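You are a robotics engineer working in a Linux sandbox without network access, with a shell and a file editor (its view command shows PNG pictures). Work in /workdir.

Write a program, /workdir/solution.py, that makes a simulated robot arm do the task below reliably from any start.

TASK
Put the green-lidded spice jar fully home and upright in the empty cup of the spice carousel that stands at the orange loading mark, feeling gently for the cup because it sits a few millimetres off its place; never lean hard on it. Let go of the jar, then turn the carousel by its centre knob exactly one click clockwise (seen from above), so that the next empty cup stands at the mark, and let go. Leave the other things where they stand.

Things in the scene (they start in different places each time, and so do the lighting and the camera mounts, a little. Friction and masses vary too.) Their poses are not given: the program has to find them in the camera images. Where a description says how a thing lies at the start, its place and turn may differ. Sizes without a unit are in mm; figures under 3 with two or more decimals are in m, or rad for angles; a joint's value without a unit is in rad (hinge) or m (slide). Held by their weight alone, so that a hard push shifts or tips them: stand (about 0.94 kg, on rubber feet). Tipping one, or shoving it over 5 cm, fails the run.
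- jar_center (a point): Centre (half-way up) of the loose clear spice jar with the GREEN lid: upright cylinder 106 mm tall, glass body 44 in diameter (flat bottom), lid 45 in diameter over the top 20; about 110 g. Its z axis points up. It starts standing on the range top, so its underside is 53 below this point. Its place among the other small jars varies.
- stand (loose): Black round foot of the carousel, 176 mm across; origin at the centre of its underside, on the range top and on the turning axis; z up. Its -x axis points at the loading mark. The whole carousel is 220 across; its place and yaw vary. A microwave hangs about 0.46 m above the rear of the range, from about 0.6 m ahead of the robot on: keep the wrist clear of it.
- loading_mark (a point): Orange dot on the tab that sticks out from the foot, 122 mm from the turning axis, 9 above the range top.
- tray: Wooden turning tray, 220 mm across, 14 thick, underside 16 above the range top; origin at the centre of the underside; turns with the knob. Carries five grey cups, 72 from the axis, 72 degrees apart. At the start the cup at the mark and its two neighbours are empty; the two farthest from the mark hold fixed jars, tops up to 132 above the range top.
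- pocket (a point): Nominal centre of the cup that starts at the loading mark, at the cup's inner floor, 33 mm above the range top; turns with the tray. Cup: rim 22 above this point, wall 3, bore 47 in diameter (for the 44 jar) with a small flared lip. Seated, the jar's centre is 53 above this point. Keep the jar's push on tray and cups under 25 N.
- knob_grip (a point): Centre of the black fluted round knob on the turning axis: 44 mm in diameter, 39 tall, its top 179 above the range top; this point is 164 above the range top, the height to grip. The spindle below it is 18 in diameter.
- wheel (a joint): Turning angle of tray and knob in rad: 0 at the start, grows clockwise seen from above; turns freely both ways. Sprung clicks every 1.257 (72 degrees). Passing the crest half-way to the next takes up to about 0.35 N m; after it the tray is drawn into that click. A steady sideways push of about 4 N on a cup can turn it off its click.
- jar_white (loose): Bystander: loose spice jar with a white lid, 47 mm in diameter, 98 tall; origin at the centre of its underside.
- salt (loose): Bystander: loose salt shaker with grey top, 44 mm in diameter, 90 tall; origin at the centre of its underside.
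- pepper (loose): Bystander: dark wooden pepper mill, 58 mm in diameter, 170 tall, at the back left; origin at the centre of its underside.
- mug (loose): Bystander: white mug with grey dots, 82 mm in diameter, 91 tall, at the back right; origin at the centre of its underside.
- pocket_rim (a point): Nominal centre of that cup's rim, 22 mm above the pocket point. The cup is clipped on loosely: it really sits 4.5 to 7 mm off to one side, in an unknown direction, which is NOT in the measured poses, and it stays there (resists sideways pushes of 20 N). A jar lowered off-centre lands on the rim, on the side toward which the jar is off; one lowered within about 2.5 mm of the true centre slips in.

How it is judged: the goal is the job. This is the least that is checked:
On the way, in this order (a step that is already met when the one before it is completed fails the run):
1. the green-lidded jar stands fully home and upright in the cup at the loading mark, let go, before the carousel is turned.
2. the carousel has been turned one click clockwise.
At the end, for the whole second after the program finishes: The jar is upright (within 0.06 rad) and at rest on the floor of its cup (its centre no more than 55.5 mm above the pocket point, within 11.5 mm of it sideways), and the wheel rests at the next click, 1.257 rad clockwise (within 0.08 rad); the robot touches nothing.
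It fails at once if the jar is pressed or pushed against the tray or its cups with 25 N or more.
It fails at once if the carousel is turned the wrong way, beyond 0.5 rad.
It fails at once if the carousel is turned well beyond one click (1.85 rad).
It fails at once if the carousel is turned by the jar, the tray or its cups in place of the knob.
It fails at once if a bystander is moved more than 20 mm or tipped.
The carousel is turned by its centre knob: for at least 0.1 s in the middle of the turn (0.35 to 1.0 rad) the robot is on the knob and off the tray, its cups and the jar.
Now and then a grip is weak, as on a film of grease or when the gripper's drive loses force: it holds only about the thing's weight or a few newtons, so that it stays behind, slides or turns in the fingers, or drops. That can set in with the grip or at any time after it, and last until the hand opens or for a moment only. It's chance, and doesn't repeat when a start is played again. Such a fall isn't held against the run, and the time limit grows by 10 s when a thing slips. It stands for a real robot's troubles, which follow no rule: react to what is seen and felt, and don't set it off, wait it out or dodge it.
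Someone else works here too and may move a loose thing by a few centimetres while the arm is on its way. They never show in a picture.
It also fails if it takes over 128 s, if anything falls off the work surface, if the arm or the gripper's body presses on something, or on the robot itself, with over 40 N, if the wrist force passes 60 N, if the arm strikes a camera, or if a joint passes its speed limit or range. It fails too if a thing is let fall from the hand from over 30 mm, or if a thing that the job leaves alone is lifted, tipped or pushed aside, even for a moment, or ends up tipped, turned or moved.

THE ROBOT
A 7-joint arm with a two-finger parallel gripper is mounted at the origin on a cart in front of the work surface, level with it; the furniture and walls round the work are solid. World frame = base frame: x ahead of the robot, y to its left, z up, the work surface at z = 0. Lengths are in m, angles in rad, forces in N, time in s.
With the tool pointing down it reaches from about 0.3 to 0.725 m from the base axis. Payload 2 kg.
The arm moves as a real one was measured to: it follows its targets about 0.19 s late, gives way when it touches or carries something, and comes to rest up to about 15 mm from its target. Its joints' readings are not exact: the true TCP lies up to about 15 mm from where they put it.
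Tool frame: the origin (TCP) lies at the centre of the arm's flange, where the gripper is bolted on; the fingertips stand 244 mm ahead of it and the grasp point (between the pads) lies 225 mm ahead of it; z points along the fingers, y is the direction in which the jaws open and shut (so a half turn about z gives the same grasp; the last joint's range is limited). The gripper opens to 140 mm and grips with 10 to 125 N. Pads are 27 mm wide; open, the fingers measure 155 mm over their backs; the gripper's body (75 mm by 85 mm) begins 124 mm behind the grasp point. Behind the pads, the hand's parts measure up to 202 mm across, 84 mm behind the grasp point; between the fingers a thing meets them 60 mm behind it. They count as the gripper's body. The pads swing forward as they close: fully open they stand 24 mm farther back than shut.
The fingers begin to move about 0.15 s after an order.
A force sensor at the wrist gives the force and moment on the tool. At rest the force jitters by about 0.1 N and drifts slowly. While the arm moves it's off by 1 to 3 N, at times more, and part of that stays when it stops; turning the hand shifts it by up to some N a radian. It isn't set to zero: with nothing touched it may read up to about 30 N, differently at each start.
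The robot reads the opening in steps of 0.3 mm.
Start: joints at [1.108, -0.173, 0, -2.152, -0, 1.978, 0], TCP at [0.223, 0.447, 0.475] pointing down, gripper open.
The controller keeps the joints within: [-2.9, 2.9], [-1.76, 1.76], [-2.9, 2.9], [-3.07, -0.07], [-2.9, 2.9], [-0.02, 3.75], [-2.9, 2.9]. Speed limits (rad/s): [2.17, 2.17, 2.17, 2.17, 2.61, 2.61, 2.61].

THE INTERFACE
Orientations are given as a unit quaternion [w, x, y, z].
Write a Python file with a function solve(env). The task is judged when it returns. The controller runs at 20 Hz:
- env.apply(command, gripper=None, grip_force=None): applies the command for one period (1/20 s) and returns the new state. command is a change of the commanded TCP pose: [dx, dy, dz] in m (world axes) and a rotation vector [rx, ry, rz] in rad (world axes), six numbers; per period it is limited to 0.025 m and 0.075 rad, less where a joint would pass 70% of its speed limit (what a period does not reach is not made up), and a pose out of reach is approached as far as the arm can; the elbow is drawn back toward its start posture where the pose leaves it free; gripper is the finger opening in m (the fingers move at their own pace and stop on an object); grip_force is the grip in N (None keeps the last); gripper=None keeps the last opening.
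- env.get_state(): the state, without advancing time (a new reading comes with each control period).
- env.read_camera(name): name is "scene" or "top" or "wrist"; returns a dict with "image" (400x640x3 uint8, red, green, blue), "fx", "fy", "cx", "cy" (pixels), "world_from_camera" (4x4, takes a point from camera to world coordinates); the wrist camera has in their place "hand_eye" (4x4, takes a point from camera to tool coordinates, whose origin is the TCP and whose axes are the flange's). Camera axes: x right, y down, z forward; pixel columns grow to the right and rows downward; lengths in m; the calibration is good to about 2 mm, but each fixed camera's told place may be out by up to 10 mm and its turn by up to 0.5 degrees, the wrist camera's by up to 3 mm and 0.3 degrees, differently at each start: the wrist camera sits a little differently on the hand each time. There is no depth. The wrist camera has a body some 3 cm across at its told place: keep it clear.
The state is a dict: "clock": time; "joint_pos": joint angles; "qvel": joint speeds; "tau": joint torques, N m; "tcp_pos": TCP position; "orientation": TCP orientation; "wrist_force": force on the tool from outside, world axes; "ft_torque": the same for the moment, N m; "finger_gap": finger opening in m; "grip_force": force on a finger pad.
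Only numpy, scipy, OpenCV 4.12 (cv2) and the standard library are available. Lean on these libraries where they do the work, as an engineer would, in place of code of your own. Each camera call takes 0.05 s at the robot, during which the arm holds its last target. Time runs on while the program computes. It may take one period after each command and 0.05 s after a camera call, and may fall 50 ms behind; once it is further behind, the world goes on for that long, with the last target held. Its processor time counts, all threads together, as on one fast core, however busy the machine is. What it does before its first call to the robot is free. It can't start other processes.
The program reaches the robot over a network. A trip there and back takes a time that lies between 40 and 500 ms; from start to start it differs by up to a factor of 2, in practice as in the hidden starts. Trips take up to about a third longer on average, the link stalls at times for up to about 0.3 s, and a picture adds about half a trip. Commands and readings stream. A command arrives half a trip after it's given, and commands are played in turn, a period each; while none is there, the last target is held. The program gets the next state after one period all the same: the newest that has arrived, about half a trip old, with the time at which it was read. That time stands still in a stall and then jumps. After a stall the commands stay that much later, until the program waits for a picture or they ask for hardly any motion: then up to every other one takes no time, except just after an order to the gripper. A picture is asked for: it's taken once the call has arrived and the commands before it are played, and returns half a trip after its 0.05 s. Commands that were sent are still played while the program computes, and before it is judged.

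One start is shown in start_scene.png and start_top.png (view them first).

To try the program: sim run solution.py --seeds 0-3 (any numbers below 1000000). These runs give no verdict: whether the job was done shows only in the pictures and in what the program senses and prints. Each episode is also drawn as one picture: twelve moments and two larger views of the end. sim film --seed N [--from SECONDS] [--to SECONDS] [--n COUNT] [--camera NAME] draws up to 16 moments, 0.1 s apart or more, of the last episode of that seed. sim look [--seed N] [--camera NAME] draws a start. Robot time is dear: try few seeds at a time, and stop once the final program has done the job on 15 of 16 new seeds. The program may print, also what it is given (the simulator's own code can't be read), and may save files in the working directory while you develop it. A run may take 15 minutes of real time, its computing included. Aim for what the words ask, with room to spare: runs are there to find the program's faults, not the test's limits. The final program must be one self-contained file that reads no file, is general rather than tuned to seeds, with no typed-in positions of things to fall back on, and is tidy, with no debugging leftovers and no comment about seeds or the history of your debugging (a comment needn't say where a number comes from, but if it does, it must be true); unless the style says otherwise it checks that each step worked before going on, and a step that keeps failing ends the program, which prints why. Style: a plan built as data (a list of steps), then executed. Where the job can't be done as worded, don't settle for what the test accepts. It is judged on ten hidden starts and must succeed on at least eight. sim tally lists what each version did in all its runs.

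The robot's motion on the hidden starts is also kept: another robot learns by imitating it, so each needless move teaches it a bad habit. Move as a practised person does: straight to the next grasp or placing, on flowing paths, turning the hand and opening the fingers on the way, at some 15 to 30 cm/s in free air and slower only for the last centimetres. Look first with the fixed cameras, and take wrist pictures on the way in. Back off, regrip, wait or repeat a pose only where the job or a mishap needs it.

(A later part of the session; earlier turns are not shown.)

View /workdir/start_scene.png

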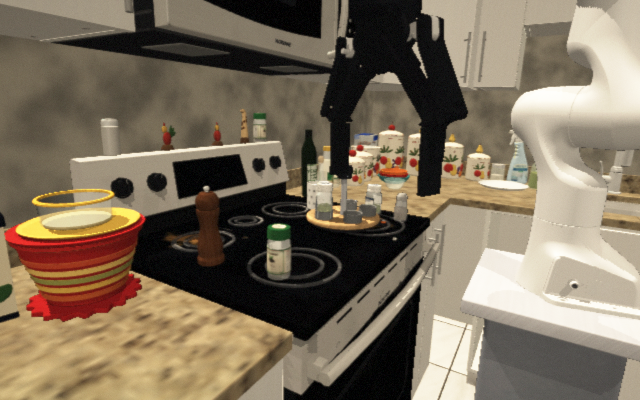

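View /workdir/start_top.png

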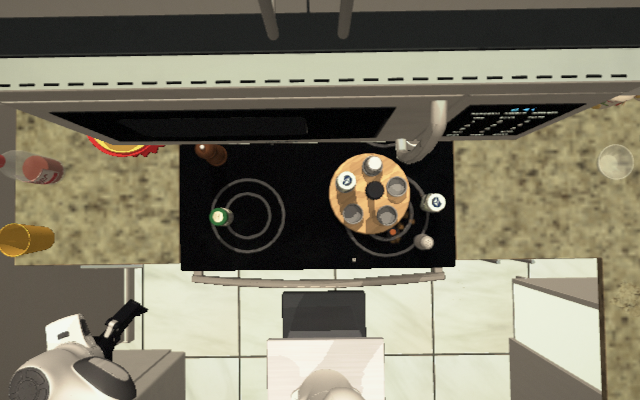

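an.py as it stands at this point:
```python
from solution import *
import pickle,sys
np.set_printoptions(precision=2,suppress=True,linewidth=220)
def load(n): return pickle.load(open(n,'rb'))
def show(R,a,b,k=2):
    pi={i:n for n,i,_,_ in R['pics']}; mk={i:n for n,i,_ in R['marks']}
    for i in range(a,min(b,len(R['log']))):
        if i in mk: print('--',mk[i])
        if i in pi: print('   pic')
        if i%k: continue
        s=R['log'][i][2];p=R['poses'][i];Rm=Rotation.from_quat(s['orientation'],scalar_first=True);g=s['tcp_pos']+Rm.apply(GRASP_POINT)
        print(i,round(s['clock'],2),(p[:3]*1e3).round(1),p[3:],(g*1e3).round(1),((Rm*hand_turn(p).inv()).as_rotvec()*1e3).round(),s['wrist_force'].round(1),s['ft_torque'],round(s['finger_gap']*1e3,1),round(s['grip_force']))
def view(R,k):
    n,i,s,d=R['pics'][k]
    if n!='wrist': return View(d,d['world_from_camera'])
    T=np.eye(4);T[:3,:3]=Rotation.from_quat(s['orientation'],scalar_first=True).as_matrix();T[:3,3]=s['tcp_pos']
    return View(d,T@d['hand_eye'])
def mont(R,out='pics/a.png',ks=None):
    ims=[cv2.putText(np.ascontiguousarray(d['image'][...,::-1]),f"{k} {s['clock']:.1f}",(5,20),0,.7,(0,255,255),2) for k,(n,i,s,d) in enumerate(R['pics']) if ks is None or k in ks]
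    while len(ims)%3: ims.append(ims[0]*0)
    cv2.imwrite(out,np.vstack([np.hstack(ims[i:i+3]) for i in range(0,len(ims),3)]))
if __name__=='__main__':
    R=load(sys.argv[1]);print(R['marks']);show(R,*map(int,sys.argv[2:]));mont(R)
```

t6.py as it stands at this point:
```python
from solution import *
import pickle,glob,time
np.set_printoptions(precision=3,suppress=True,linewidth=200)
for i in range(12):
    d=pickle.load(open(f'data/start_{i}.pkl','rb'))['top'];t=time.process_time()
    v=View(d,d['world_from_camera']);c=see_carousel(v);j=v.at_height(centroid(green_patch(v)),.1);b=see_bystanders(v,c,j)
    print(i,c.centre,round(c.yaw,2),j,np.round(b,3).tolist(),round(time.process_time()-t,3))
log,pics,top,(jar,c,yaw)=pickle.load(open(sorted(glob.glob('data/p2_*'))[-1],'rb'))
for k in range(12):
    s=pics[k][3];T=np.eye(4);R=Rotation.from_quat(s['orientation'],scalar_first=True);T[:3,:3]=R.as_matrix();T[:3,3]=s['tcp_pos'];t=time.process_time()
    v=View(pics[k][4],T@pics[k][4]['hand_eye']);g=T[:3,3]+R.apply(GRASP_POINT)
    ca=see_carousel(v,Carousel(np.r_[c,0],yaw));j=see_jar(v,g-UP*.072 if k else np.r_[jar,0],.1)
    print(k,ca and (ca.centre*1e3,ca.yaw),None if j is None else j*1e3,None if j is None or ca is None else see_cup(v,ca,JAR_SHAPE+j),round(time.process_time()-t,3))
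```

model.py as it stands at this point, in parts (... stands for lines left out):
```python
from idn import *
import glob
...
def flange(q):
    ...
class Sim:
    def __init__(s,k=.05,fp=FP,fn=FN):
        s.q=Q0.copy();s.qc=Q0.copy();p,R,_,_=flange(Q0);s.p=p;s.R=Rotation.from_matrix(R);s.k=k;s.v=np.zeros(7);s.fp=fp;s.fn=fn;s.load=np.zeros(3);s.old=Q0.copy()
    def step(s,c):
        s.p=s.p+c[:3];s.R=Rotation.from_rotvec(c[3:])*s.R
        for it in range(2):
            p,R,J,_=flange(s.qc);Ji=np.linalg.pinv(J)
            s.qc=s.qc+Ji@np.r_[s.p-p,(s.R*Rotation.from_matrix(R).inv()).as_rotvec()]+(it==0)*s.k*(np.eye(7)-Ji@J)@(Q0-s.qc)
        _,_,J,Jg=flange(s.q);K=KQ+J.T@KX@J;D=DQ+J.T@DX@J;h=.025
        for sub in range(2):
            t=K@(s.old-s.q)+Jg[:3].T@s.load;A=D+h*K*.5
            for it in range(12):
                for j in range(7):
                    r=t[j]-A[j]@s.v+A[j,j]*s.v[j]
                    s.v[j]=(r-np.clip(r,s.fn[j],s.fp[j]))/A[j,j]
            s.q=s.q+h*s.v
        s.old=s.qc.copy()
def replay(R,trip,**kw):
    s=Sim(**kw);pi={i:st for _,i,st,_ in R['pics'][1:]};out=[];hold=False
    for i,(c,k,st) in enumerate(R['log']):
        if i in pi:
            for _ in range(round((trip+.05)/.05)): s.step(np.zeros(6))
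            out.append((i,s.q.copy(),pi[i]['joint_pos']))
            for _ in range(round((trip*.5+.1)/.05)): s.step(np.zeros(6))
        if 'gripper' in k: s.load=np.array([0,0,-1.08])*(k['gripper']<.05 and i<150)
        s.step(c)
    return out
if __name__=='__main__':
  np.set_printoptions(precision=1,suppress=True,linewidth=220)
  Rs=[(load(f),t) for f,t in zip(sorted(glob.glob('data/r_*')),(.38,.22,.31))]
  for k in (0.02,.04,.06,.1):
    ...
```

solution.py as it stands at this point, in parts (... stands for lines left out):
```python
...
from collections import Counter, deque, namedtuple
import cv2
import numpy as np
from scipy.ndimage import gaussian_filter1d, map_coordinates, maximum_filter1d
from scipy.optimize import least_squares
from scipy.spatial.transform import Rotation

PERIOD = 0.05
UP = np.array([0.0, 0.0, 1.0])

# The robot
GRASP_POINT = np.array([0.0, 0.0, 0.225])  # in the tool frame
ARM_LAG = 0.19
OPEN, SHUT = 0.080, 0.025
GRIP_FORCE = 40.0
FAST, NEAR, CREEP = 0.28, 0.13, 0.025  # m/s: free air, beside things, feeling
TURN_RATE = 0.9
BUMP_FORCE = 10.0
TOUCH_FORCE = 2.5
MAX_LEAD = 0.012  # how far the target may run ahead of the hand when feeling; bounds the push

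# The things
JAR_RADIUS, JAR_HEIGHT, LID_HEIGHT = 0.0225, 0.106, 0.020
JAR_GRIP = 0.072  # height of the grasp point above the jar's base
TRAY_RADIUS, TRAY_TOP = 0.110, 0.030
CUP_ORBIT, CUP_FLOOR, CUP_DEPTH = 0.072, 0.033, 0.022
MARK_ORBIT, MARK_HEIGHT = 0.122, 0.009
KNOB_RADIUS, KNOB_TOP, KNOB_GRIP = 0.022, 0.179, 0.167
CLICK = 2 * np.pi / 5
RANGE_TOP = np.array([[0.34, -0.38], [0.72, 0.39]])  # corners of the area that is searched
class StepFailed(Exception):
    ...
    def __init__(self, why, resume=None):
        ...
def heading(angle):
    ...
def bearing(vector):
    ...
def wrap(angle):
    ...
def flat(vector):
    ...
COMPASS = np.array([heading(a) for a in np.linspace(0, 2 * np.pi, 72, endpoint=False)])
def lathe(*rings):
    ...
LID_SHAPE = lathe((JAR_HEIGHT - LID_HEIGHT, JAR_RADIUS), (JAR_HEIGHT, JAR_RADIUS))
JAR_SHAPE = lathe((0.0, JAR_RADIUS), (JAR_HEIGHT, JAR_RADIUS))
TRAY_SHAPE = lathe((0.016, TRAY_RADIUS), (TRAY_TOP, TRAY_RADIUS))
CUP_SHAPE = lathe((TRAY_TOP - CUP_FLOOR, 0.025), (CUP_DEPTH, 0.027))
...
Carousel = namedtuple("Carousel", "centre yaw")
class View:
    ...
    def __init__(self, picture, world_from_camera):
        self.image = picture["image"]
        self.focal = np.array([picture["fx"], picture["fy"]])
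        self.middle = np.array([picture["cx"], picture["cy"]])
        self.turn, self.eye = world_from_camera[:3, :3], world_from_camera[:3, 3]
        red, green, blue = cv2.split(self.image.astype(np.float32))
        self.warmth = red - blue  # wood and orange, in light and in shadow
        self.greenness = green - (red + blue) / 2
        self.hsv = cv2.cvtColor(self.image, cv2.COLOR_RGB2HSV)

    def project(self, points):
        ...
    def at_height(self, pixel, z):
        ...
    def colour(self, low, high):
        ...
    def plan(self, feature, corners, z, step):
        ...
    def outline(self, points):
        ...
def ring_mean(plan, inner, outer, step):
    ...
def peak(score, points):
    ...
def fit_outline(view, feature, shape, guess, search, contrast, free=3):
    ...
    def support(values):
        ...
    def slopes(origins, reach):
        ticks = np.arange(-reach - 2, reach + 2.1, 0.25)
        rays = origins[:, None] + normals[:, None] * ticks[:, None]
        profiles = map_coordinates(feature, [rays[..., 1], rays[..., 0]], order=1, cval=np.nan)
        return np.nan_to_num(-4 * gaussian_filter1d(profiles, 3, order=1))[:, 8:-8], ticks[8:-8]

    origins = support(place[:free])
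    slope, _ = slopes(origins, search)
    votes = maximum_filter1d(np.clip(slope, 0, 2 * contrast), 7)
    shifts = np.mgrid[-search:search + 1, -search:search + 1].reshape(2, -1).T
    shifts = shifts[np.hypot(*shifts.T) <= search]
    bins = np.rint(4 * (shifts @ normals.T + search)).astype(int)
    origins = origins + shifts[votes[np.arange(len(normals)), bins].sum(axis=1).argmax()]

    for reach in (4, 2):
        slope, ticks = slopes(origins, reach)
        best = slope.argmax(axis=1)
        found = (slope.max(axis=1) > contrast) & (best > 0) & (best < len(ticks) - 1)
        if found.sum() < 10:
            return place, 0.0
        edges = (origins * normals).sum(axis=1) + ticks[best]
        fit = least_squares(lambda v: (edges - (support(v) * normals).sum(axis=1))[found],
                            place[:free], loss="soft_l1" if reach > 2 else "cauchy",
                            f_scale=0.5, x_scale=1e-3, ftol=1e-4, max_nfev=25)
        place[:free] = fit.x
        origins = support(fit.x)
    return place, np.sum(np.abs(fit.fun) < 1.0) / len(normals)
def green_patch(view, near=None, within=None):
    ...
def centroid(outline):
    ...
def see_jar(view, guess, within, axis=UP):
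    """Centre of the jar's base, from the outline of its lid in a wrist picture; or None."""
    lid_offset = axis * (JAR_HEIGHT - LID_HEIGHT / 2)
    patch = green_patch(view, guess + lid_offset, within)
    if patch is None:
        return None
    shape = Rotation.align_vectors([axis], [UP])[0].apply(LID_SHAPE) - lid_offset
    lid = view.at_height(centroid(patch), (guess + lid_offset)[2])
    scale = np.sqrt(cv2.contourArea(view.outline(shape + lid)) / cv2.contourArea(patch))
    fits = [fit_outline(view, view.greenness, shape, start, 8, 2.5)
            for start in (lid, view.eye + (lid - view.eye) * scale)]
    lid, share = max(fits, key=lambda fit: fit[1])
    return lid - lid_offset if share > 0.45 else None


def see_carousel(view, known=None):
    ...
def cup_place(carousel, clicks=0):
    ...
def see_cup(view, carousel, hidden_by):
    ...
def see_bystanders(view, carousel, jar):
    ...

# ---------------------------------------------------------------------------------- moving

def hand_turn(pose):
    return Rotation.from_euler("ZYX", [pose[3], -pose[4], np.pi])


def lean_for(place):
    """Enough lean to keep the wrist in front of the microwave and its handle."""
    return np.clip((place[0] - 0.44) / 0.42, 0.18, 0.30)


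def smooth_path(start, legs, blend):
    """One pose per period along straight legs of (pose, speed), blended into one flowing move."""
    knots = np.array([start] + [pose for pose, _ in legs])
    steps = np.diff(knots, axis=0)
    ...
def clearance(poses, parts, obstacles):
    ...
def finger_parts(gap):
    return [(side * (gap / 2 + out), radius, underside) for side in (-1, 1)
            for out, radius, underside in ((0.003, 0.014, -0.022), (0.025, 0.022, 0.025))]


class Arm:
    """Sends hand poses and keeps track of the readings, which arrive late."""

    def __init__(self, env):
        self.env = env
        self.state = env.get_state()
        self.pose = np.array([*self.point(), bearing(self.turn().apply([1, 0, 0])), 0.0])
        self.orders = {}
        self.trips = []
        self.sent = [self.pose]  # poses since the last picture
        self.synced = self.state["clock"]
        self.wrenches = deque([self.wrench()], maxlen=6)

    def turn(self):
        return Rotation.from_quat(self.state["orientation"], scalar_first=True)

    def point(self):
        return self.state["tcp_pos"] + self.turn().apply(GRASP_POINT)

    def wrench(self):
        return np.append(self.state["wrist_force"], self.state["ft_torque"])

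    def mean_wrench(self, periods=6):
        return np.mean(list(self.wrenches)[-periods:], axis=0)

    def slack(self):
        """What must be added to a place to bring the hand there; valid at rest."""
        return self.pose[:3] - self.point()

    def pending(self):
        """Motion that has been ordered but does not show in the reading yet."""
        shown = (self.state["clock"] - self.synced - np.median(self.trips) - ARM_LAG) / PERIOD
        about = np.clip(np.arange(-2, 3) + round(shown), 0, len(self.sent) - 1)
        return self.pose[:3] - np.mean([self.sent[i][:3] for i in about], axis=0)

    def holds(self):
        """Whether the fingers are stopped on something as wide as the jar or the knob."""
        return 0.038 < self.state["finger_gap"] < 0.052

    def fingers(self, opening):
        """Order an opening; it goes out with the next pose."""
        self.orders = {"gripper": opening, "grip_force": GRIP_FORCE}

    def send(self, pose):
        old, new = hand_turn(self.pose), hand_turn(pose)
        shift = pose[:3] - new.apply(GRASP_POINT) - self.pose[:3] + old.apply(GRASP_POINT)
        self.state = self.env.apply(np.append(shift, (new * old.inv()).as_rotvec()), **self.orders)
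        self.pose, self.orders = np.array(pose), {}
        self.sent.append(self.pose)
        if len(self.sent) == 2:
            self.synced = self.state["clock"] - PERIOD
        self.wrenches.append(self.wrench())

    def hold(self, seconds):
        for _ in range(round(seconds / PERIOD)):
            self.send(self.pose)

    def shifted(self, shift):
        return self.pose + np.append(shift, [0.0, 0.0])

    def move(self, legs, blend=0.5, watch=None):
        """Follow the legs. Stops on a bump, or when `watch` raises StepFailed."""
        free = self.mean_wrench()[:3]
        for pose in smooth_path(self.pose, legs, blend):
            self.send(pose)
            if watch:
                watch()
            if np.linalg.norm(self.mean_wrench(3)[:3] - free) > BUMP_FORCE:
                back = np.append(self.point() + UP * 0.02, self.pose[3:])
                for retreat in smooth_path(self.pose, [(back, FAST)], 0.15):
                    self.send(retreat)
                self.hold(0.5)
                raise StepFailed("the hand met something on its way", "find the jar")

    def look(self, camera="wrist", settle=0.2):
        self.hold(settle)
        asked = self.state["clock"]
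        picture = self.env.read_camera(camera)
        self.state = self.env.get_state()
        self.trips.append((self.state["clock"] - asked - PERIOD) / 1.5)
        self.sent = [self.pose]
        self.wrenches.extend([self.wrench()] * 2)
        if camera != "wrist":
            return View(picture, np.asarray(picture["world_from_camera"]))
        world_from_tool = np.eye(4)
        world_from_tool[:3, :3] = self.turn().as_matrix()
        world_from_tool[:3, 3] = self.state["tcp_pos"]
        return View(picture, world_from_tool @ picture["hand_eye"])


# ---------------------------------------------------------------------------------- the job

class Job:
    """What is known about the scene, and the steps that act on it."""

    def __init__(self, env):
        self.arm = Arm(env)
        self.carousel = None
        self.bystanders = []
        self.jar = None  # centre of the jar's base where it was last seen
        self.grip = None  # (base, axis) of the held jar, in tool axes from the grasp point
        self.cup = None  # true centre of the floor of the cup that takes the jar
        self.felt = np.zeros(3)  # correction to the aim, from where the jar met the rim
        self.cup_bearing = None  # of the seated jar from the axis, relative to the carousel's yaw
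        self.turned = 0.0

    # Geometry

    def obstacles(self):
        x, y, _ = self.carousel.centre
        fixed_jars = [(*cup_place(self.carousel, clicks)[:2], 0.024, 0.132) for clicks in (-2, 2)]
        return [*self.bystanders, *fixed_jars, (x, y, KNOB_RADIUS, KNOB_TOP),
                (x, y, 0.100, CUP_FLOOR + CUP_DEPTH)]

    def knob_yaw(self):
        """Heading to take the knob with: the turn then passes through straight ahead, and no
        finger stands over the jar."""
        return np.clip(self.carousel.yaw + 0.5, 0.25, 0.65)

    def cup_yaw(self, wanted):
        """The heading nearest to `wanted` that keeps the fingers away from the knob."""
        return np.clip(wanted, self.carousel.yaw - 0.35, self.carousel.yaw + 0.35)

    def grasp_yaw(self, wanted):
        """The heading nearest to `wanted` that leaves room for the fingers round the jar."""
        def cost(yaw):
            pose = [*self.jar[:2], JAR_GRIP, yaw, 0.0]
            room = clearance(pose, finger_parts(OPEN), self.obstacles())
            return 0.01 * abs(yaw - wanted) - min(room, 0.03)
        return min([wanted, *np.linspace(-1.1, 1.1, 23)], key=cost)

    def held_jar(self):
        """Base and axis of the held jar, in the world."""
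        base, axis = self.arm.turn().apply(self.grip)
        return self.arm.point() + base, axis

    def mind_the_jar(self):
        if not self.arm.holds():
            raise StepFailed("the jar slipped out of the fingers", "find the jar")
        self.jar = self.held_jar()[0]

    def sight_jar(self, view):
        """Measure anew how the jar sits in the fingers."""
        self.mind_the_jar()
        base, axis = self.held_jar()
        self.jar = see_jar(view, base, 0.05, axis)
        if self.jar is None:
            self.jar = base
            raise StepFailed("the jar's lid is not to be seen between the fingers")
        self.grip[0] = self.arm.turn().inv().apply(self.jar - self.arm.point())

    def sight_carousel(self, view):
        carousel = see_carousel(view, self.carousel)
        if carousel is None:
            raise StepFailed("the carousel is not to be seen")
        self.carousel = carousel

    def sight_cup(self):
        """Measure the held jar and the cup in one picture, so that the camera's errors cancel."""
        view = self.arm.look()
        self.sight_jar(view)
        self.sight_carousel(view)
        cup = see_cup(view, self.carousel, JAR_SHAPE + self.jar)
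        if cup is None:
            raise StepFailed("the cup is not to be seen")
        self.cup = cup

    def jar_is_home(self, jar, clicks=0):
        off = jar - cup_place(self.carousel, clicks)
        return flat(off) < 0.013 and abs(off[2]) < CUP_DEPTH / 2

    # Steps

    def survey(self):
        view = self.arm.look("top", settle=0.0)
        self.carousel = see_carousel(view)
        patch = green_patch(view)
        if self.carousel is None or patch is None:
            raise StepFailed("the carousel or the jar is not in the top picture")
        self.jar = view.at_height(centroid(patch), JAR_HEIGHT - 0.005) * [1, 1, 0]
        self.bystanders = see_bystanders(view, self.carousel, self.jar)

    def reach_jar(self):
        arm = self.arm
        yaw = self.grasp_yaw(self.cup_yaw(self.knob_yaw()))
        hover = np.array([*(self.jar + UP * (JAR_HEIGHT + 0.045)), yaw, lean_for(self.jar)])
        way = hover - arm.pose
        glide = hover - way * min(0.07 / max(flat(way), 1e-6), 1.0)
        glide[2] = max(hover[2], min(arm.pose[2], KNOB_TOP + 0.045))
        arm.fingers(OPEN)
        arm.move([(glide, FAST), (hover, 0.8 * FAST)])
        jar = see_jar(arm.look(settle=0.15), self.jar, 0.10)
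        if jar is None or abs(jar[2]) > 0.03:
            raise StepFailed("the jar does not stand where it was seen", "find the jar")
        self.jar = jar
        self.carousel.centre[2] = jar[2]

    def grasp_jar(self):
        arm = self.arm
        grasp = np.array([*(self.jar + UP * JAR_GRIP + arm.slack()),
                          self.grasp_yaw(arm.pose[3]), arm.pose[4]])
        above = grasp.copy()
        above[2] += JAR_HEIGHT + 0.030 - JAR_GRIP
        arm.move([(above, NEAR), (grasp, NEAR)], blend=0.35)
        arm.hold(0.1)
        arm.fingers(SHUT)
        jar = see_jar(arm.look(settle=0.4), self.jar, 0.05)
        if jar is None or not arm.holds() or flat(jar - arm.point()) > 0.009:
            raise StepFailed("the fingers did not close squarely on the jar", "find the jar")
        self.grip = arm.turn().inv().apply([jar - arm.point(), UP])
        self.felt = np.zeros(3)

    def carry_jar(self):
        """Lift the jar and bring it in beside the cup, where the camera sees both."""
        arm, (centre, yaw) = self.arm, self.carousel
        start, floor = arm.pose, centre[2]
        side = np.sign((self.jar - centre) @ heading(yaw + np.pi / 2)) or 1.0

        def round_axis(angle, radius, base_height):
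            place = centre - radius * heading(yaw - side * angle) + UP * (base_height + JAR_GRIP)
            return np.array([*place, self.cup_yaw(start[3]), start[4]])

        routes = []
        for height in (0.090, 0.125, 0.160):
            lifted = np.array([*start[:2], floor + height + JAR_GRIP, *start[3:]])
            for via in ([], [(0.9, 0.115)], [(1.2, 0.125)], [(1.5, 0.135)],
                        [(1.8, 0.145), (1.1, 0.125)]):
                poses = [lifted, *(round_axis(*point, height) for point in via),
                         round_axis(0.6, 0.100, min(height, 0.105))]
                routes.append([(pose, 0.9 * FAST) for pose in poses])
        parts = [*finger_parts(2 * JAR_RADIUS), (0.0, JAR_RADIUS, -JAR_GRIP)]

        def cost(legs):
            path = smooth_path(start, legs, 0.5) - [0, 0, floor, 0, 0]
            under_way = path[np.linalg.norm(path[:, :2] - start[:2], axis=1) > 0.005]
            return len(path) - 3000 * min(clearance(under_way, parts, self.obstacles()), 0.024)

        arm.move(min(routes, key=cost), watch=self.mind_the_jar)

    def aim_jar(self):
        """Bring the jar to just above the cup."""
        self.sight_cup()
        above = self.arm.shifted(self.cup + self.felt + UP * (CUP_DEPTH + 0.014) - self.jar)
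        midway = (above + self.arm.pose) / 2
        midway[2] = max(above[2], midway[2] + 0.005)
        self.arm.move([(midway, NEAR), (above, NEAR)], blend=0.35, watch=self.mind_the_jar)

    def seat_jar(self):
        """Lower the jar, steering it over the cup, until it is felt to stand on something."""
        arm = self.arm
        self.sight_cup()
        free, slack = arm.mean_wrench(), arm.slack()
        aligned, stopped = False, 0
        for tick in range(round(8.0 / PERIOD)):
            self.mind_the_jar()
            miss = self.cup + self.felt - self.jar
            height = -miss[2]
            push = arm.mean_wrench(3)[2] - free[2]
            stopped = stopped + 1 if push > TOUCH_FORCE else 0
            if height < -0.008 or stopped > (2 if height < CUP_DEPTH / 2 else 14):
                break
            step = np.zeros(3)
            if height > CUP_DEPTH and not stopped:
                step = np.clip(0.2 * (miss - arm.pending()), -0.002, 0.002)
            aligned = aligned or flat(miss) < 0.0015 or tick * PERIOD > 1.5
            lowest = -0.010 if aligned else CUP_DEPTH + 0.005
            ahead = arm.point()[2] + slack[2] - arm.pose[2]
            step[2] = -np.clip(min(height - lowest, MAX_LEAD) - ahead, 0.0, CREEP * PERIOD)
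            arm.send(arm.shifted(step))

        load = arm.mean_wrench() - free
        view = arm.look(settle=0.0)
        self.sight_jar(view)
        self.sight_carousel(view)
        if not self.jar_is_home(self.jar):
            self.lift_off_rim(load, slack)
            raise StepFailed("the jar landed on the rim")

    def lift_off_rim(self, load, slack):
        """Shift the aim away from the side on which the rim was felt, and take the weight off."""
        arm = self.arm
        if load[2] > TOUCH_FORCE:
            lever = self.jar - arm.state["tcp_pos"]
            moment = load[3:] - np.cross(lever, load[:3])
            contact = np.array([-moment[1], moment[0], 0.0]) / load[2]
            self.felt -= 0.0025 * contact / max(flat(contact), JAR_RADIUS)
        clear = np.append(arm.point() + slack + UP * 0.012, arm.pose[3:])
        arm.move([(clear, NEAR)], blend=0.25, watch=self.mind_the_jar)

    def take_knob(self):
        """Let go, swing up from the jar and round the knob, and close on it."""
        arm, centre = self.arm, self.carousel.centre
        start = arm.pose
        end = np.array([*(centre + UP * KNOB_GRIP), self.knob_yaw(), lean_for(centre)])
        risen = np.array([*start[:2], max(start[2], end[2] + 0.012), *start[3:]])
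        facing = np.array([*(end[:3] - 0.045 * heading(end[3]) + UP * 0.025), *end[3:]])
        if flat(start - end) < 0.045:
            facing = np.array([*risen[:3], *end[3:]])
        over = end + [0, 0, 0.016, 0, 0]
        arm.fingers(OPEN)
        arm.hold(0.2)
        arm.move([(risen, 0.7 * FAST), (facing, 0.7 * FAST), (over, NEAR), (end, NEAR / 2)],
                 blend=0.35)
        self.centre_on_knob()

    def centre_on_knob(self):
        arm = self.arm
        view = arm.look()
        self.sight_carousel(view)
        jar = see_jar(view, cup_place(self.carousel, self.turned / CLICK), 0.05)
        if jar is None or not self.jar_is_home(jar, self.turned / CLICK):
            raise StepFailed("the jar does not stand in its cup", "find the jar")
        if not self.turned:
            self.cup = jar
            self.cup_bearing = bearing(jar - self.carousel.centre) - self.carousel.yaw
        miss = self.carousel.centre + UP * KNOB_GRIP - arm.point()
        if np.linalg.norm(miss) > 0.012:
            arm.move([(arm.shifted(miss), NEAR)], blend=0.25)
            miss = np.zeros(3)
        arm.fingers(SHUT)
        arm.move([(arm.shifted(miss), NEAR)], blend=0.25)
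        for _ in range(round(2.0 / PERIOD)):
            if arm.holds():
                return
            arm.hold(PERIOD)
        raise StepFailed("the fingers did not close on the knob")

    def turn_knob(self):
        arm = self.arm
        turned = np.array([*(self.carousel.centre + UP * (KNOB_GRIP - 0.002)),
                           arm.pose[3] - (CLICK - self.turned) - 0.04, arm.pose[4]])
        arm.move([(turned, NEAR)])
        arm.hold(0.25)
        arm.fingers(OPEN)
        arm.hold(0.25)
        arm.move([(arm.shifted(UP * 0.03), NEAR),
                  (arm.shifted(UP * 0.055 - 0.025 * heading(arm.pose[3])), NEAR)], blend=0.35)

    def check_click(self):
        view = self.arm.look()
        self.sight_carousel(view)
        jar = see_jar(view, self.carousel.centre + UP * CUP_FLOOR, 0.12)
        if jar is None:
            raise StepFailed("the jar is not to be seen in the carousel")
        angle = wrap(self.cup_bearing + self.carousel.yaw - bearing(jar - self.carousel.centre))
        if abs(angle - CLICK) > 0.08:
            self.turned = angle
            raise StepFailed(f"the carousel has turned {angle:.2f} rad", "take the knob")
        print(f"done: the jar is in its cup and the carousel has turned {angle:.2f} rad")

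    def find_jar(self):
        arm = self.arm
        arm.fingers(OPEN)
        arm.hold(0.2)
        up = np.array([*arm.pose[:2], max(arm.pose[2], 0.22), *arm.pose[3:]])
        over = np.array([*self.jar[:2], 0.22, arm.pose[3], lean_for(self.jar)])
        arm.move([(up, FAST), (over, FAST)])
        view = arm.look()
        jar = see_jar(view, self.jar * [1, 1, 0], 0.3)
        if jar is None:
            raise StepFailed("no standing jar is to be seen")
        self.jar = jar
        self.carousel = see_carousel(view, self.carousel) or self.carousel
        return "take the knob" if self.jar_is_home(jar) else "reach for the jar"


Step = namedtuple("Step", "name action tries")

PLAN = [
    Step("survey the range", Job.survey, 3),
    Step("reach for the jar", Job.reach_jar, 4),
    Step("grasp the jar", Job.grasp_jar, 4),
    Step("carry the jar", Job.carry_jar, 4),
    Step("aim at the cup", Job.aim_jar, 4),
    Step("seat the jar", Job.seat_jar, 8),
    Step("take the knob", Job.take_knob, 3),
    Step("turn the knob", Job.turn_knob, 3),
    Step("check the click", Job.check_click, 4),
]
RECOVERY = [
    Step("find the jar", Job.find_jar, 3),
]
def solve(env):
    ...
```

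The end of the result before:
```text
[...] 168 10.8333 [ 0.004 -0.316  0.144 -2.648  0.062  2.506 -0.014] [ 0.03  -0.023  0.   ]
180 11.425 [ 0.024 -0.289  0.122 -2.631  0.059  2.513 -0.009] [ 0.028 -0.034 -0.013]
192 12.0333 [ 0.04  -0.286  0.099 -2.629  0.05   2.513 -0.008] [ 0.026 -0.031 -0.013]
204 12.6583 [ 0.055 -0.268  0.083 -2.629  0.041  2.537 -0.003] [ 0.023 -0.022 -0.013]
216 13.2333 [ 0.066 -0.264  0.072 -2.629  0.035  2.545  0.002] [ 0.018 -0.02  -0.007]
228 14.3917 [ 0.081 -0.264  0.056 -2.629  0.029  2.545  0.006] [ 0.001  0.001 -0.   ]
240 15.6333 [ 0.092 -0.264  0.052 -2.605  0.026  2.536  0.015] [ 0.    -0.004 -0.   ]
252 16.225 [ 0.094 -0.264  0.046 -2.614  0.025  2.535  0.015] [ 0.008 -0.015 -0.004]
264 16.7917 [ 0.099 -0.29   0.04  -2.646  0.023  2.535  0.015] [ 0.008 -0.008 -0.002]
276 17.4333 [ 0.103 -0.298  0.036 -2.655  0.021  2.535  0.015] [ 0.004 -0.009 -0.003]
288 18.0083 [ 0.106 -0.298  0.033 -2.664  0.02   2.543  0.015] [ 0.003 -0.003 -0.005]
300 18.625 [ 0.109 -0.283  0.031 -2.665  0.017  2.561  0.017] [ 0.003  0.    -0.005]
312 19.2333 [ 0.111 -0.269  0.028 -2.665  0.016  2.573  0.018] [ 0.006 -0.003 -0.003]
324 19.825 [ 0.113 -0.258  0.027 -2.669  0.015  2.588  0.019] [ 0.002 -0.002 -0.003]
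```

```bash
cd /workdir; python3 - <<'E'
s=open('model.py').read()
s=s.replace("@(Q0-s.qc)","@((Q0-s.qc)*[0,0,1,0,0,0,0])*pull").replace("def step(s,c):","def step(s,c,pull=1):").replace("s.step(np.zeros(6))","s.step(np.zeros(6),0)").replace("(0.02,.04,.06,.1)","(.03,.04,.05)").replace("k=.05):","k=.04):").replace("k=.05,fp","k=.04,fp")
open('model.py','w').write(s)
E
OMP_NUM_THREADS=1 python3 model.py
```

```text
0.03 [43.9 12.6 46.1  2.9 29.2  7.3 20.6]
0.04 [24.  10.2 25.9  3.  14.5  7.1 10.4]
0.05 [36.3  9.5 37.4  3.  19.5  7.1 13.5]
45 [-9.9  1.2 11.9 -0.4 -1.4  0.4  2.6] [-0.7  0.8 -0.9]
73 [-25.7   5.1  27.5   2.7  -8.3  -1.2   6. ] [-0.7  0.8 -2.3]
104 [-22.2  -0.5  21.5  -4.    4.5   6.5  -4.6] [ 0.1  0.  -0.6]
125 [-8.8 -6.2  8.1 -6.6  1.   4.4 -3.2] [-0.8 -0.4  0.5]
200 [  3.5  23.3 -14.4   0.2  -2.1  26.8  -2.5] [ 3.8 -2.6 -7.7]
245 [ 0.6  0.9 -2.  -2.5  2.9  1.7 -3.6] [-0.9 -0.3 -1.5]
68 [ 11.2  -1.7 -14.3  -2.5   4.7  -0.8  -5.3] [-1.5 -0.6 -0.6]
99 [  5.8   3.1  -7.5  -0.9  12.3  -2.4 -12. ] [-1.9 -0.  -2.4]
141 [ 16.2   4.5 -21.8  -0.8 -14.6   1.7   9.1] [-0.5 -0.6 -1.6]
160 [ 28.8   3.7 -27.4  -1.2 -22.2   3.   18.2] [-0.2  1.7 -0.9]
211 [ 46.4  23.8 -48.5  -3.7 -29.    8.1  21.5] [ -4.2   1.3 -10.7]
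223 [ 48.3   7.3 -49.7  -0.6 -28.5   0.3  21.2] [-1.3  1.2 -3.1]
301 [ 46.   24.  -59.2  -3.  -43.6  19.   24. ] [-0.8 -2.2 -8.7]
346 [ 18.8  -0.3 -20.8  -2.8  -3.2   2.1   0.3] [-0.8 -0.6 -1.3]
67 [ 75.5 -13.8 -80.8  -1.6 -37.2  -1.   23.8] [-1.7 -1.3 -1.3]
97 [ 16.5   8.5 -20.7   2.   -1.4  -1.8  -2.4] [-2.5 -1.4 -3.5]
134 [  6.2  -2.4 -10.8  -8.7  -0.7  10.4  -1.8] [-0.6 -1.3 -1.6]
155 [ 5.9  4.9 -3.  -1.7 -0.6  3.4  2.1] [-0.9  1.4 -2.4]
225 [ 12.9  24.8 -11.1  -7.5  -4.9  13.1   3.3] [ -5.1   0.4 -13.2]
238 [ 12.5   8.5 -10.9  -0.7  -5.1   2.    3.9] [-1.5  0.7 -4. ]
398 [ 12.4  17.4 -11.9  -8.3  -5.8  10.    3.4] [ -5.4  -0.3 -10.3]
443 [-17.5   1.4  16.8  -2.2   6.5   2.8  -5.9] [-0.3 -0.  -1.3]
```

```bash
cd /workdir; python3 - <<'E'
from an import *
import glob
def stats(img,name):
    f=img.astype(int);m=(f[...,1]>f[...,0]+8)&(f[...,1]>f[...,2]+8)
    n,l,st,ce=cv2.connectedComponentsWithStats(m.astype(np.uint8));i=1+st[1:,4].argmax();m=cv2.erode((l==i).astype(np.uint8),np.ones((2,2)))>0
    h=cv2.cvtColor(img,cv2.COLOR_RGB2HSV)[m];print(name,m.sum(),np.percentile(h,[3,50,97],axis=0).T.round().tolist())
for i in range(12):
    stats(pickle.load(open(f'data/start_{i}.pkl','rb'))['top']['image'][140:270,180:450].copy(),i)
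stats(cv2.imread('pics/film_20_1.png')[675:800,:600,::-1].copy(),'film1')
for f in sorted(glob.glob('data/r_*')):
    R=load(f)
    for k in (1,4,-2): stats(R['pics'][k][3]['image'],f[-8:])
E
sim film --seed 1 --from 20.5 --to 23.3 --n 4 --camera wrist
```

```text
0 141 [[48.0, 63.0, 64.0], [70.0, 126.0, 131.0], [83.0, 130.0, 167.0]]
1 147 [[44.0, 62.0, 63.0], [65.0, 126.0, 132.0], [71.0, 126.0, 194.0]]
2 136 [[49.0, 63.0, 64.0], [83.0, 126.0, 133.0], [59.0, 119.0, 157.0]]
3 145 [[44.0, 64.0, 65.0], [69.0, 126.0, 132.0], [34.0, 128.0, 175.0]]
4 151 [[46.0, 63.0, 64.0], [52.0, 127.0, 134.0], [66.0, 149.0, 210.0]]
5 156 [[50.0, 62.0, 66.0], [44.0, 128.0, 133.0], [59.0, 147.0, 201.0]]
6 135 [[54.0, 62.0, 64.0], [49.0, 110.0, 118.0], [80.0, 147.0, 201.0]]
7 151 [[42.0, 64.0, 65.0], [61.0, 129.0, 134.0], [44.0, 140.0, 202.0]]
8 162 [[55.0, 61.0, 63.0], [38.0, 126.0, 133.0], [52.0, 147.0, 214.0]]
9 147 [[57.0, 63.0, 64.0], [30.0, 129.0, 135.0], [57.0, 140.0, 219.0]]
10 126 [[43.0, 59.0, 60.0], [66.0, 103.0, 108.0], [86.0, 122.0, 189.0]]
11 150 [[51.0, 63.0, 65.0], [75.0, 128.0, 135.0], [43.0, 118.0, 158.0]]
film1 1737 [[56.0, 61.0, 62.0], [137.0, 149.0, 155.0], [51.0, 95.0, 99.0]]
7005.pkl 2140 [[56.0, 64.0, 66.0], [92.0, 134.0, 145.0], [50.0, 71.0, 152.0]]
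7005.pkl 3890 [[55.0, 64.0, 66.0], [90.0, 134.0, 148.0], [54.0, 62.0, 129.0]]
7005.pkl 2395 [[49.0, 64.0, 65.0], [85.0, 137.0, 145.0], [68.0, 155.0, 179.0]]
7164.pkl 2018 [[49.0, 63.0, 64.0], [77.0, 138.0, 149.0], [44.0, 112.0, 152.0]]
7164.pkl 4133 [[50.0, 63.0, 65.0], [92.0, 136.0, 151.0], [42.0, 58.0, 130.0]]
7164.pkl 2536 [[47.0, 63.0, 64.0], [80.0, 141.0, 149.0], [46.0, 134.0, 179.0]]
8906.pkl 1896 [[51.0, 62.0, 65.0], [100.0, 130.0, 149.0], [45.0, 51.0, 127.0]]
8906.pkl 3829 [[56.0, 62.0, 66.0], [98.0, 130.0, 149.0], [44.0, 50.0, 61.0]]
8906.pkl 2379 [[53.0, 62.0, 66.0], [95.0, 132.0, 148.0], [48.0, 52.0, 135.0]]
picture: /workdir/pics/part_0_1.png
```

View /workdir/pics/part_0_1.png

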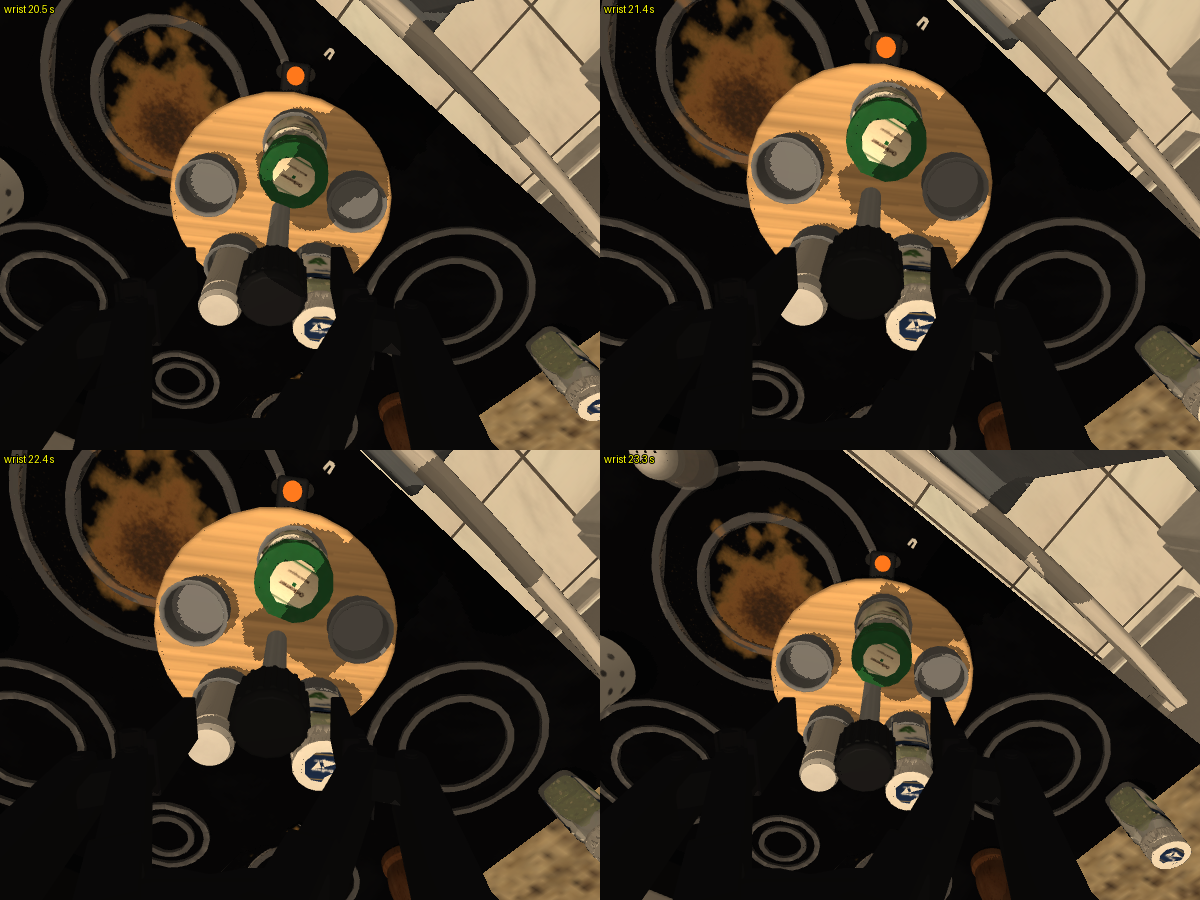

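```bash
cd /workdir; python3 - <<'E'
s=open('solution.py').read()
def rep(a,b):
    global s
    assert s.count(a)==1,(s.count(a),a)
    s=s.replace(a,b)
def between(a,b,new):
    global s
    i=s.index(a);j=s.index(b,i);s=s[:i]+new+s[j:]
rep("green - (red + blue) / 2","green - red")
rep("""# The things
""","""# Links as (a, d, alpha), and a spring-and-friction model of how the joints follow their targets
LINKS = [(0, 0.333, 0), (0, 0, -np.pi / 2), (0, 0.316, np.pi / 2), (0.0825, 0, np.pi / 2),
         (-0.0825, 0.384, -np.pi / 2), (0, 0, np.pi / 2), (0.088, 0.107, np.pi / 2)]
JOINT_STIFFNESS = np.diag([40, 30, 50, 25, 35, 25, 10])
FLANGE_STIFFNESS = np.diag([400, 400, 400, 15, 15, 15])
FRICTION = np.array([0.25, 0.50, 0.35, 0.75, 0.68, 0.71, 0.32])  # N m
TORQUE_BIAS = np.array([0.10, -0.60, 0.05, 0.05, 0.03, -0.16, 0.09])  # N m
ELBOW_PULL = 0.04  # per period

# The things
""")
rep("""        place[:free] = fit.x
        origins = support(fit.x)
""","""        if np.linalg.norm(fit.x - guess[:free]) > 0.04:
            return place, 0.0
        place[:free] = fit.x
        origins = support(fit.x)
""")
rep("""    scale = np.sqrt(cv2.contourArea(view.outline(shape + lid)) / cv2.contourArea(patch))
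    fits = [fit_outline(view, view.greenness, shape, start, 8, 2.5)
            for start in (lid, view.eye + (lid - view.eye) * scale)]
    lid, share = max(fits, key=lambda fit: fit[1])
    return lid - lid_offset if share > 0.45 else None
""","""    scale = np.sqrt(cv2.contourArea(view.outline(shape + lid)) / cv2.contourArea(patch))
    fits = [fit_outline(view, view.greenness, shape, start, 8, 2.5)
            for start in (lid, view.eye + (lid - view.eye) * np.clip(scale, 0.75, 1.3))]
    lid, share = max(fits, key=lambda fit: fit[1])
    return lid - lid_offset if share > 0.45 else None
""")
rep("""def lean_for(place):
    \"\"\"Enough lean to keep the wrist in front of the microwave and its handle.\"\"\"
    return np.clip((place[0] - 0.44) / 0.42, 0.18, 0.30)
""","""def flange(pose):
    turn = hand_turn(pose)
    return pose[:3] - turn.apply(GRASP_POINT), turn


def difference(new, old):
    \"\"\"Shift and rotation vector from one (position, rotation) to another.\"\"\"
    return np.append(new[0] - old[0], (new[1] * old[1].inv()).as_rotvec())


def jacobian(joints):
    \"\"\"Motion of the flange per motion of the joints.\"\"\"
    frame, axes, origins = np.eye(4), [], []
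    for (a, d, alpha), angle in zip(LINKS, joints):
        c, s, ca, sa = np.cos(angle), np.sin(angle), np.cos(alpha), np.sin(alpha)
        frame = frame @ [[c, -s, 0, a], [s * ca, c * ca, -sa, -d * sa],
                         [s * sa, c * sa, ca, d * ca], [0, 0, 0, 1]]
        axes.append(frame[:3, 2])
        origins.append(frame[:3, 3])
    return np.hstack([np.cross(axes, origins[-1] - np.array(origins)), axes]).T


def lean_for(place, most):
    \"\"\"Enough lean to keep the wrist in front of the microwave and its handle.\"\"\"
    return np.clip((place[0] - 0.42) / 0.40, 0.18, most)


class FrictionOffset:
    \"\"\"Leads the target by as much as friction would hold the joints back.

    Without it the jar's base shifts by over a centimetre whenever a joint changes direction.
    \"\"\"

    def __init__(self, joints):
        self.joints = np.array(joints)
        self.direction = np.zeros(7)
        self.torque = np.zeros(7)

    def apply(self, old, new):
        \"\"\"The flange target to send for a step from `old` to `new`.\"\"\"
        jac = jacobian(self.joints)
        inverse = np.linalg.pinv(jac)
        elbow_only = np.eye(7)[2] - inverse @ jac[:, 2]
        step = inverse @ difference(new, old) - ELBOW_PULL * self.joints[2] * elbow_only
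        self.joints += step
        self.direction = np.clip(self.direction + step / 0.001, -1, 1)
        self.torque += 0.4 * (TORQUE_BIAS + 0.9 * FRICTION * self.direction - self.torque)
        lead = jac @ np.linalg.solve(JOINT_STIFFNESS + jac.T @ FLANGE_STIFFNESS @ jac, self.torque)
        return new[0] + lead[:3], Rotation.from_rotvec(lead[3:]) * new[1]
""")
rep("""        self.orders = {}
        self.trips""","""        self.target = flange(self.pose)
        self.friction = FrictionOffset(self.state["joint_pos"])
        self.orders = {}
        self.trips""")
between("        old, new = hand_turn(self.pose)","        self.pose, self.orders","""        target = self.friction.apply(flange(self.pose), flange(pose))
        self.state = self.env.apply(difference(target, self.target), **self.orders)
        self.target = target
""")
rep("""        self.sent = [self.pose]
        self.wrenches.extend""","""        self.sent = [self.pose]
        self.friction.joints = np.array(self.state["joint_pos"])
        self.wrenches.extend""")
rep("""        free = self.mean_wrench()[:3]
        for pose in""","""        if any(np.any((pose[:3] < REACH[0]) | (pose[:3] > REACH[1])) for pose, _ in legs):
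            raise StepFailed("the way leads out of the space that is safe for the hand")
        free = self.mean_wrench()[:3]
        for pose in""")
rep("ARM_LAG = 0.19\n","REACH = np.array([[0.20, -0.45, 0.0], [0.63, 0.50, 0.27]])  # corners of the grasp point's space\nARM_LAG = 0.19\n")
s=s.replace("lean_for(self.jar)","lean_for(self.jar, 0.28)").replace("lean_for(centre)","lean_for(centre, 0.36)")
rep("0.5, 0.25, 0.65)","0.5, 0.25, 0.55)")
rep("GRIP_FORCE = 40.0","GRIP_FORCE = 35.0")
between("    def aim_jar(self):","    def take_knob(self):",'''    def seat_jar(self):
        """Bring the jar over the cup and lower it until it is felt to stand on the cup's floor."""
        arm = self.arm
        self.sight_cup()
        free, slack = arm.mean_wrench(), arm.slack()
        way = self.cup + self.felt + UP * (CUP_DEPTH + 0.015) - self.jar
        over = arm.shifted(way * [1, 1, 0.5 if way[2] < 0 else 1])
        arm.move([(over, NEAR), (arm.shifted(way), NEAR / 2)], blend=0.3, watch=self.mind_the_jar)

        went_in_freely = self.feel_down(free, slack)
        load = arm.mean_wrench() - free
        if went_in_freely and abs(self.jar[2] - self.cup[2]) < 0.006:
            return
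        view = arm.look(settle=0.0)
        self.sight_jar(view)
        self.sight_carousel(view)
        if not self.jar_is_home(self.jar):
            self.lift_off_rim(load, slack)
            raise StepFailed("the jar landed on the rim")

    def feel_down(self, free, slack):
        """Creep down, steering the jar's base over the cup, until something stops it.

        Returns whether that happened only at the end, deep in the cup.
        """
        arm = self.arm
        aligned, pressed, hindered = False, 0, False
        for tick in range(round(6.0 / PERIOD)):
            self.mind_the_jar()
            miss = self.cup + self.felt - self.jar
            height = -miss[2]
            push = arm.mean_wrench(3)[2] - free[2]
            pressed = pressed + 1 if push > TOUCH_FORCE else 0
            hindered = hindered or (push > 0.7 * TOUCH_FORCE and 0.008 < height < 0.016)
            if pressed > (1 if height < CUP_DEPTH / 2 else 10):
                return not hindered
            if height < -0.007:
                break
            step = np.zeros(3)
            if height > CUP_DEPTH + 0.002 and not pressed and tick > 3:
                step = np.clip(0.15 * (miss - arm.pending()), -0.001, 0.001)
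            aligned = aligned or flat(miss) < 0.0015 or tick * PERIOD > 1.5
            lowest = -0.012 if aligned else CUP_DEPTH + 0.006
            ahead = arm.point()[2] + slack[2] - arm.pose[2]
            step[2] = -np.clip(min(height - lowest, MAX_LEAD) - ahead, 0.0, CREEP * PERIOD)
            arm.send(arm.shifted(step))
        return False

    def lift_off_rim(self, load, slack):
        """Shift the aim away from the side on which the rim was felt, and take the weight off."""
        arm = self.arm
        if load[2] > TOUCH_FORCE:
            lever = self.jar - arm.state["tcp_pos"]
            moment = load[3:] - np.cross(lever, load[:3])
            contact = np.array([-moment[1], moment[0], 0.0]) / load[2]
            self.felt -= 0.002 * contact / max(flat(contact), JAR_RADIUS)
        clear = arm.point() + slack + (self.cup + self.felt - self.jar) * [1, 1, 0] + UP * 0.012
        arm.move([(np.append(clear, arm.pose[3:]), NEAR / 2)], blend=0.25, watch=self.mind_the_jar)

''')
rep("""    Step("aim at the cup", Job.aim_jar, 4),\n""","")
rep("""        miss = self.carousel.centre + UP * KNOB_GRIP - arm.point()
        if np.linalg.norm(miss) > 0.012:
            arm.move([(arm.shifted(miss), NEAR)], blend=0.25)
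            miss = np.zeros(3)
        arm.fingers(SHUT)
        arm.move([(arm.shifted(miss), NEAR)], blend=0.25)
""","""        miss = self.carousel.centre + UP * KNOB_GRIP - self.between_pads()
        if np.linalg.norm(miss) > 0.004:
            arm.move([(arm.shifted(miss), NEAR)], blend=0.2)
        arm.fingers(SHUT)
""")
rep("""    def mind_the_jar(self):""","""    def between_pads(self):
        \"\"\"The grasp point as the wrist camera sees it: the held jar showed where the middle is.\"\"\"
        return self.arm.point() + self.arm.turn().apply([0.0, self.grip[0][1], 0.0])

    def mind_the_jar(self):""")
rep("""        end = np.array([*(centre + UP * KNOB_GRIP), self""","""        knob = centre + UP * KNOB_GRIP + arm.point() - self.between_pads()
        end = np.array([*knob, self""")
rep("""        turned = np.array([*(self.carousel.centre + UP * (KNOB_GRIP - 0.002)),
                           arm.pose[3] - (CLICK - self.turned) - 0.04, arm.pose[4]])
""","""        turned = np.array([*arm.point(), arm.pose[3] - (CLICK - self.turned), arm.pose[4]])
""")
open('solution.py','w').write(s)
w=open('wrap.txt').read()
w=w.replace("""    except Exception: _tb.print_exc(); print(_tb.format_exc())
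    j=_R.pop('job'); print('  trips',np.round(j.arm.trips,2),'by',np.round(j.bystanders,3).tolist())
    n=f'data/r_{_tm.time_ns()%10**13}.pkl'; _pk.dump(_R,open(n,'wb')); print('  ',n)""","""    except Exception: print(_tb.format_exc())
    finally:
        j=_R.pop('job'); print('  trip',np.round(np.median(j.arm.trips),2))
        n=f'data/r_{_tm.time_ns()%10**13}.pkl'; _pk.dump(_R,open(n,'wb')); print('  ',n)""")
w=w.replace("r=lambda v: None if v is None else np.round(np.array(v)*1e3,1)","r=lambda v: None if v is None else np.round(np.array(v)*1e3,1).tolist()").replace("round(job.carousel.yaw,2)","round(float(job.carousel.yaw),2)")
open('wrap.txt','w').write(w)
E
cat > fake.py <<'E'
from model import *
import solution as S
class Env:
    def __init__(s,trip,**k): s.sim=Sim(**k);s.t=0;s.d=round(trip/.05);s.h=[s.st()]*20
    def st(s):
        p,R,_,_=flange(s.sim.q);return dict(clock=s.t,joint_pos=s.sim.q.copy(),tcp_pos=p,orientation=Rotation.from_matrix(R).as_quat(scalar_first=True),wrist_force=np.zeros(3),ft_torque=np.zeros(3),finger_gap=.044)
    def get_state(s): return s.h[-1-s.d]
    def apply(s,c,**k):
        assert np.linalg.norm(c[:3])<.025 and np.linalg.norm(c[3:])<.075,c
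        s.sim.step(c);s.t+=.05;s.h.append(s.st());return s.get_state()
if __name__=='__main__':
  np.set_printoptions(precision=1,suppress=True)
  F=S.FRICTION.copy()
  for fr in (0,1):
    S.FRICTION=F*fr
    e=Env(.3);a=S.Arm(e);a.trips=[.3]
    for p,v in [([.55,-.2,.15,.2,.25],.28),([.56,-.21,.072,.2,.25],.13),([.56,-.21,.17,.2,.25],.25),([.42,0,.165,.1,.25],.25),([.45,.04,.15,.1,.25],.13),([.45,.04,.13,.1,.25],.025),([.453,.04,.13,.1,.25],.025),([.453,.043,.13,.1,.25],.025),([.45,.04,.105,.1,.25],.025),([.45,.04,.18,.5,.25],.2),([.52,0,.167,.5,.3],.13),([.52,0,.167,-.7,.3],.13)]:
        a.move([(np.array(p),v)]);a.hold(.7)
        b=a.point()+a.turn().apply(S.hand_turn(a.pose).inv().apply([0,0,-.072]))+[0,0,.072]
        print(fr,p,(b-a.pose[:3])*1e3,(a.turn()*S.hand_turn(a.pose).inv()).as_rotvec()*1e3)
E
OMP_NUM_THREADS=1 python3 fake.py; python3 t6.py | tail -12
```

```text
0 [0.55, -0.2, 0.15, 0.2, 0.25] [-7.8  3.3  0.6] [ 4.1 12.3 -4.3]
0 [0.56, -0.21, 0.072, 0.2, 0.25] [-7.2  4.5  1.2] [ 8.9 12.9 -5.4]
0 [0.56, -0.21, 0.17, 0.2, 0.25] [ 4.   0.1 -2.6] [ -1.1 -16.1   5.8]
0 [0.42, 0, 0.165, 0.1, 0.25] [0.6 1.4 0.2] [ 4.2 12.  10.6]
0 [0.45, 0.04, 0.15, 0.1, 0.25] [-7.4  0.8  0.2] [4.  9.8 7.6]
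0 [0.45, 0.04, 0.13, 0.1, 0.25] [-3.   1.7  2.7] [ 5.1 13.1  7.7]
0 [0.453, 0.04, 0.13, 0.1, 0.25] [-5.1  1.3  1.5] [ 4.5 12.2  7.6]
0 [0.453, 0.043, 0.13, 0.1, 0.25] [-5.3  1.2  1.4] [ 4.3 12.2  7.5]
0 [0.45, 0.04, 0.105, 0.1, 0.25] [-2.7  1.2  2.6] [ 3.9 13.4  6.1]
0 [0.45, 0.04, 0.18, 0.5, 0.25] [ 3.3 -2.5 -3.3] [ -9.7 -10.7 -11.5]
0 [0.52, 0, 0.167, 0.5, 0.3] [-8.3 -0.1  0.2] [-2.8 13.3 -5.4]
0 [0.52, 0, 0.167, -0.7, 0.3] [ 0.1  3.2 -0.3] [ 10.5 -11.2  12.5]
1 [0.55, -0.2, 0.15, 0.2, 0.25] [-0.9  0.5  0.3] [-0.2  0.5  0.2]
1 [0.56, -0.21, 0.072, 0.2, 0.25] [-1.4  1.3  0.7] [ 1.9  1.1 -0.8]
1 [0.56, -0.21, 0.17, 0.2, 0.25] [ 0.6  0.3 -0.4] [ 0.3 -1.   0.8]
1 [0.42, 0, 0.165, 0.1, 0.25] [ 1.  -0.4 -0.7] [-1.2  2.2  2. ]
1 [0.45, 0.04, 0.15, 0.1, 0.25] [-1.4  0.  -0.2] [-0.2  1.4  0.9]
1 [0.45, 0.04, 0.13, 0.1, 0.25] [-0.4  0.3  0.2] [0.4 2.  1. ]
1 [0.453, 0.04, 0.13, 0.1, 0.25] [-1.   0.3 -0. ] [0.4 1.8 1. ]
1 [0.453, 0.043, 0.13, 0.1, 0.25] [-0.9  0.3 -0. ] [0.4 2.  1. ]
1 [0.45, 0.04, 0.105, 0.1, 0.25] [-0.4  0.5  0.2] [ 0.7  2.1 -0. ]
1 [0.45, 0.04, 0.18, 0.5, 0.25] [ 0.5 -0.6 -0.9] [-2.5  0.5 -2.7]
1 [0.52, 0, 0.167, 0.5, 0.3] [-1.2 -0.2  0.1] [-1.2  2.  -0.8]
1 [0.52, 0, 0.167, -0.7, 0.3] [-0.3  0.9 -0.1] [ 1.9 -0.2  2.5]
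0 (array([522.446,  68.411,  -2.952]), np.float64(0.12987702677200796)) [ 430.953 -199.588    4.073] [0.455 0.058 0.03 ] 0.151
1 None [ 429.428 -197.383    4.188] None 0.098
2 (array([519.494,  68.915,   0.165]), np.float64(0.12832322768579382)) [ 430.855 -199.749    3.984] [0.452 0.057 0.033] 0.14
3 (array([523.125,  65.677,   3.611]), np.float64(0.10321753349127902)) [ 436.43  -199.98   148.839] [0.455 0.058 0.037] 0.138
4 (array([525.287,  68.456,   3.702]), np.float64(0.09360321939283689)) [436.515  56.546 110.043] [0.458 0.061 0.037] 0.119
5 (array([524.066,  68.157,   2.934]), np.float64(0.09360321939283689)) [439.842  57.438  93.292] [0.457 0.061 0.036] 0.15
6 (array([523.693,  69.471,   2.763]), np.float64(0.09360321939283689)) [452.097  65.408  65.264] [0.456 0.062 0.036] 0.16
7 (array([523.443,  70.087,   2.303]), np.float64(0.09360321939283689)) [455.77   64.45   43.594] [0.456 0.063 0.035] 0.152
8 (array([523.424,  69.557,   2.298]), np.float64(0.09360321939283689)) [459.762  60.575  62.649] [0.456 0.062 0.035] 0.141
9 (array([523.112,  69.73 ,   2.109]), np.float64(0.09360321939283689)) [461.387  60.51   59.767] [0.456 0.062 0.035] 0.137
10 (array([523.176,  70.002,   2.903]), np.float64(0.09360321939283689)) None None 0.082
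11 (array([524.269,  68.02 ,   2.633]), np.float64(0.10572673669860434)) None None 0.072
```

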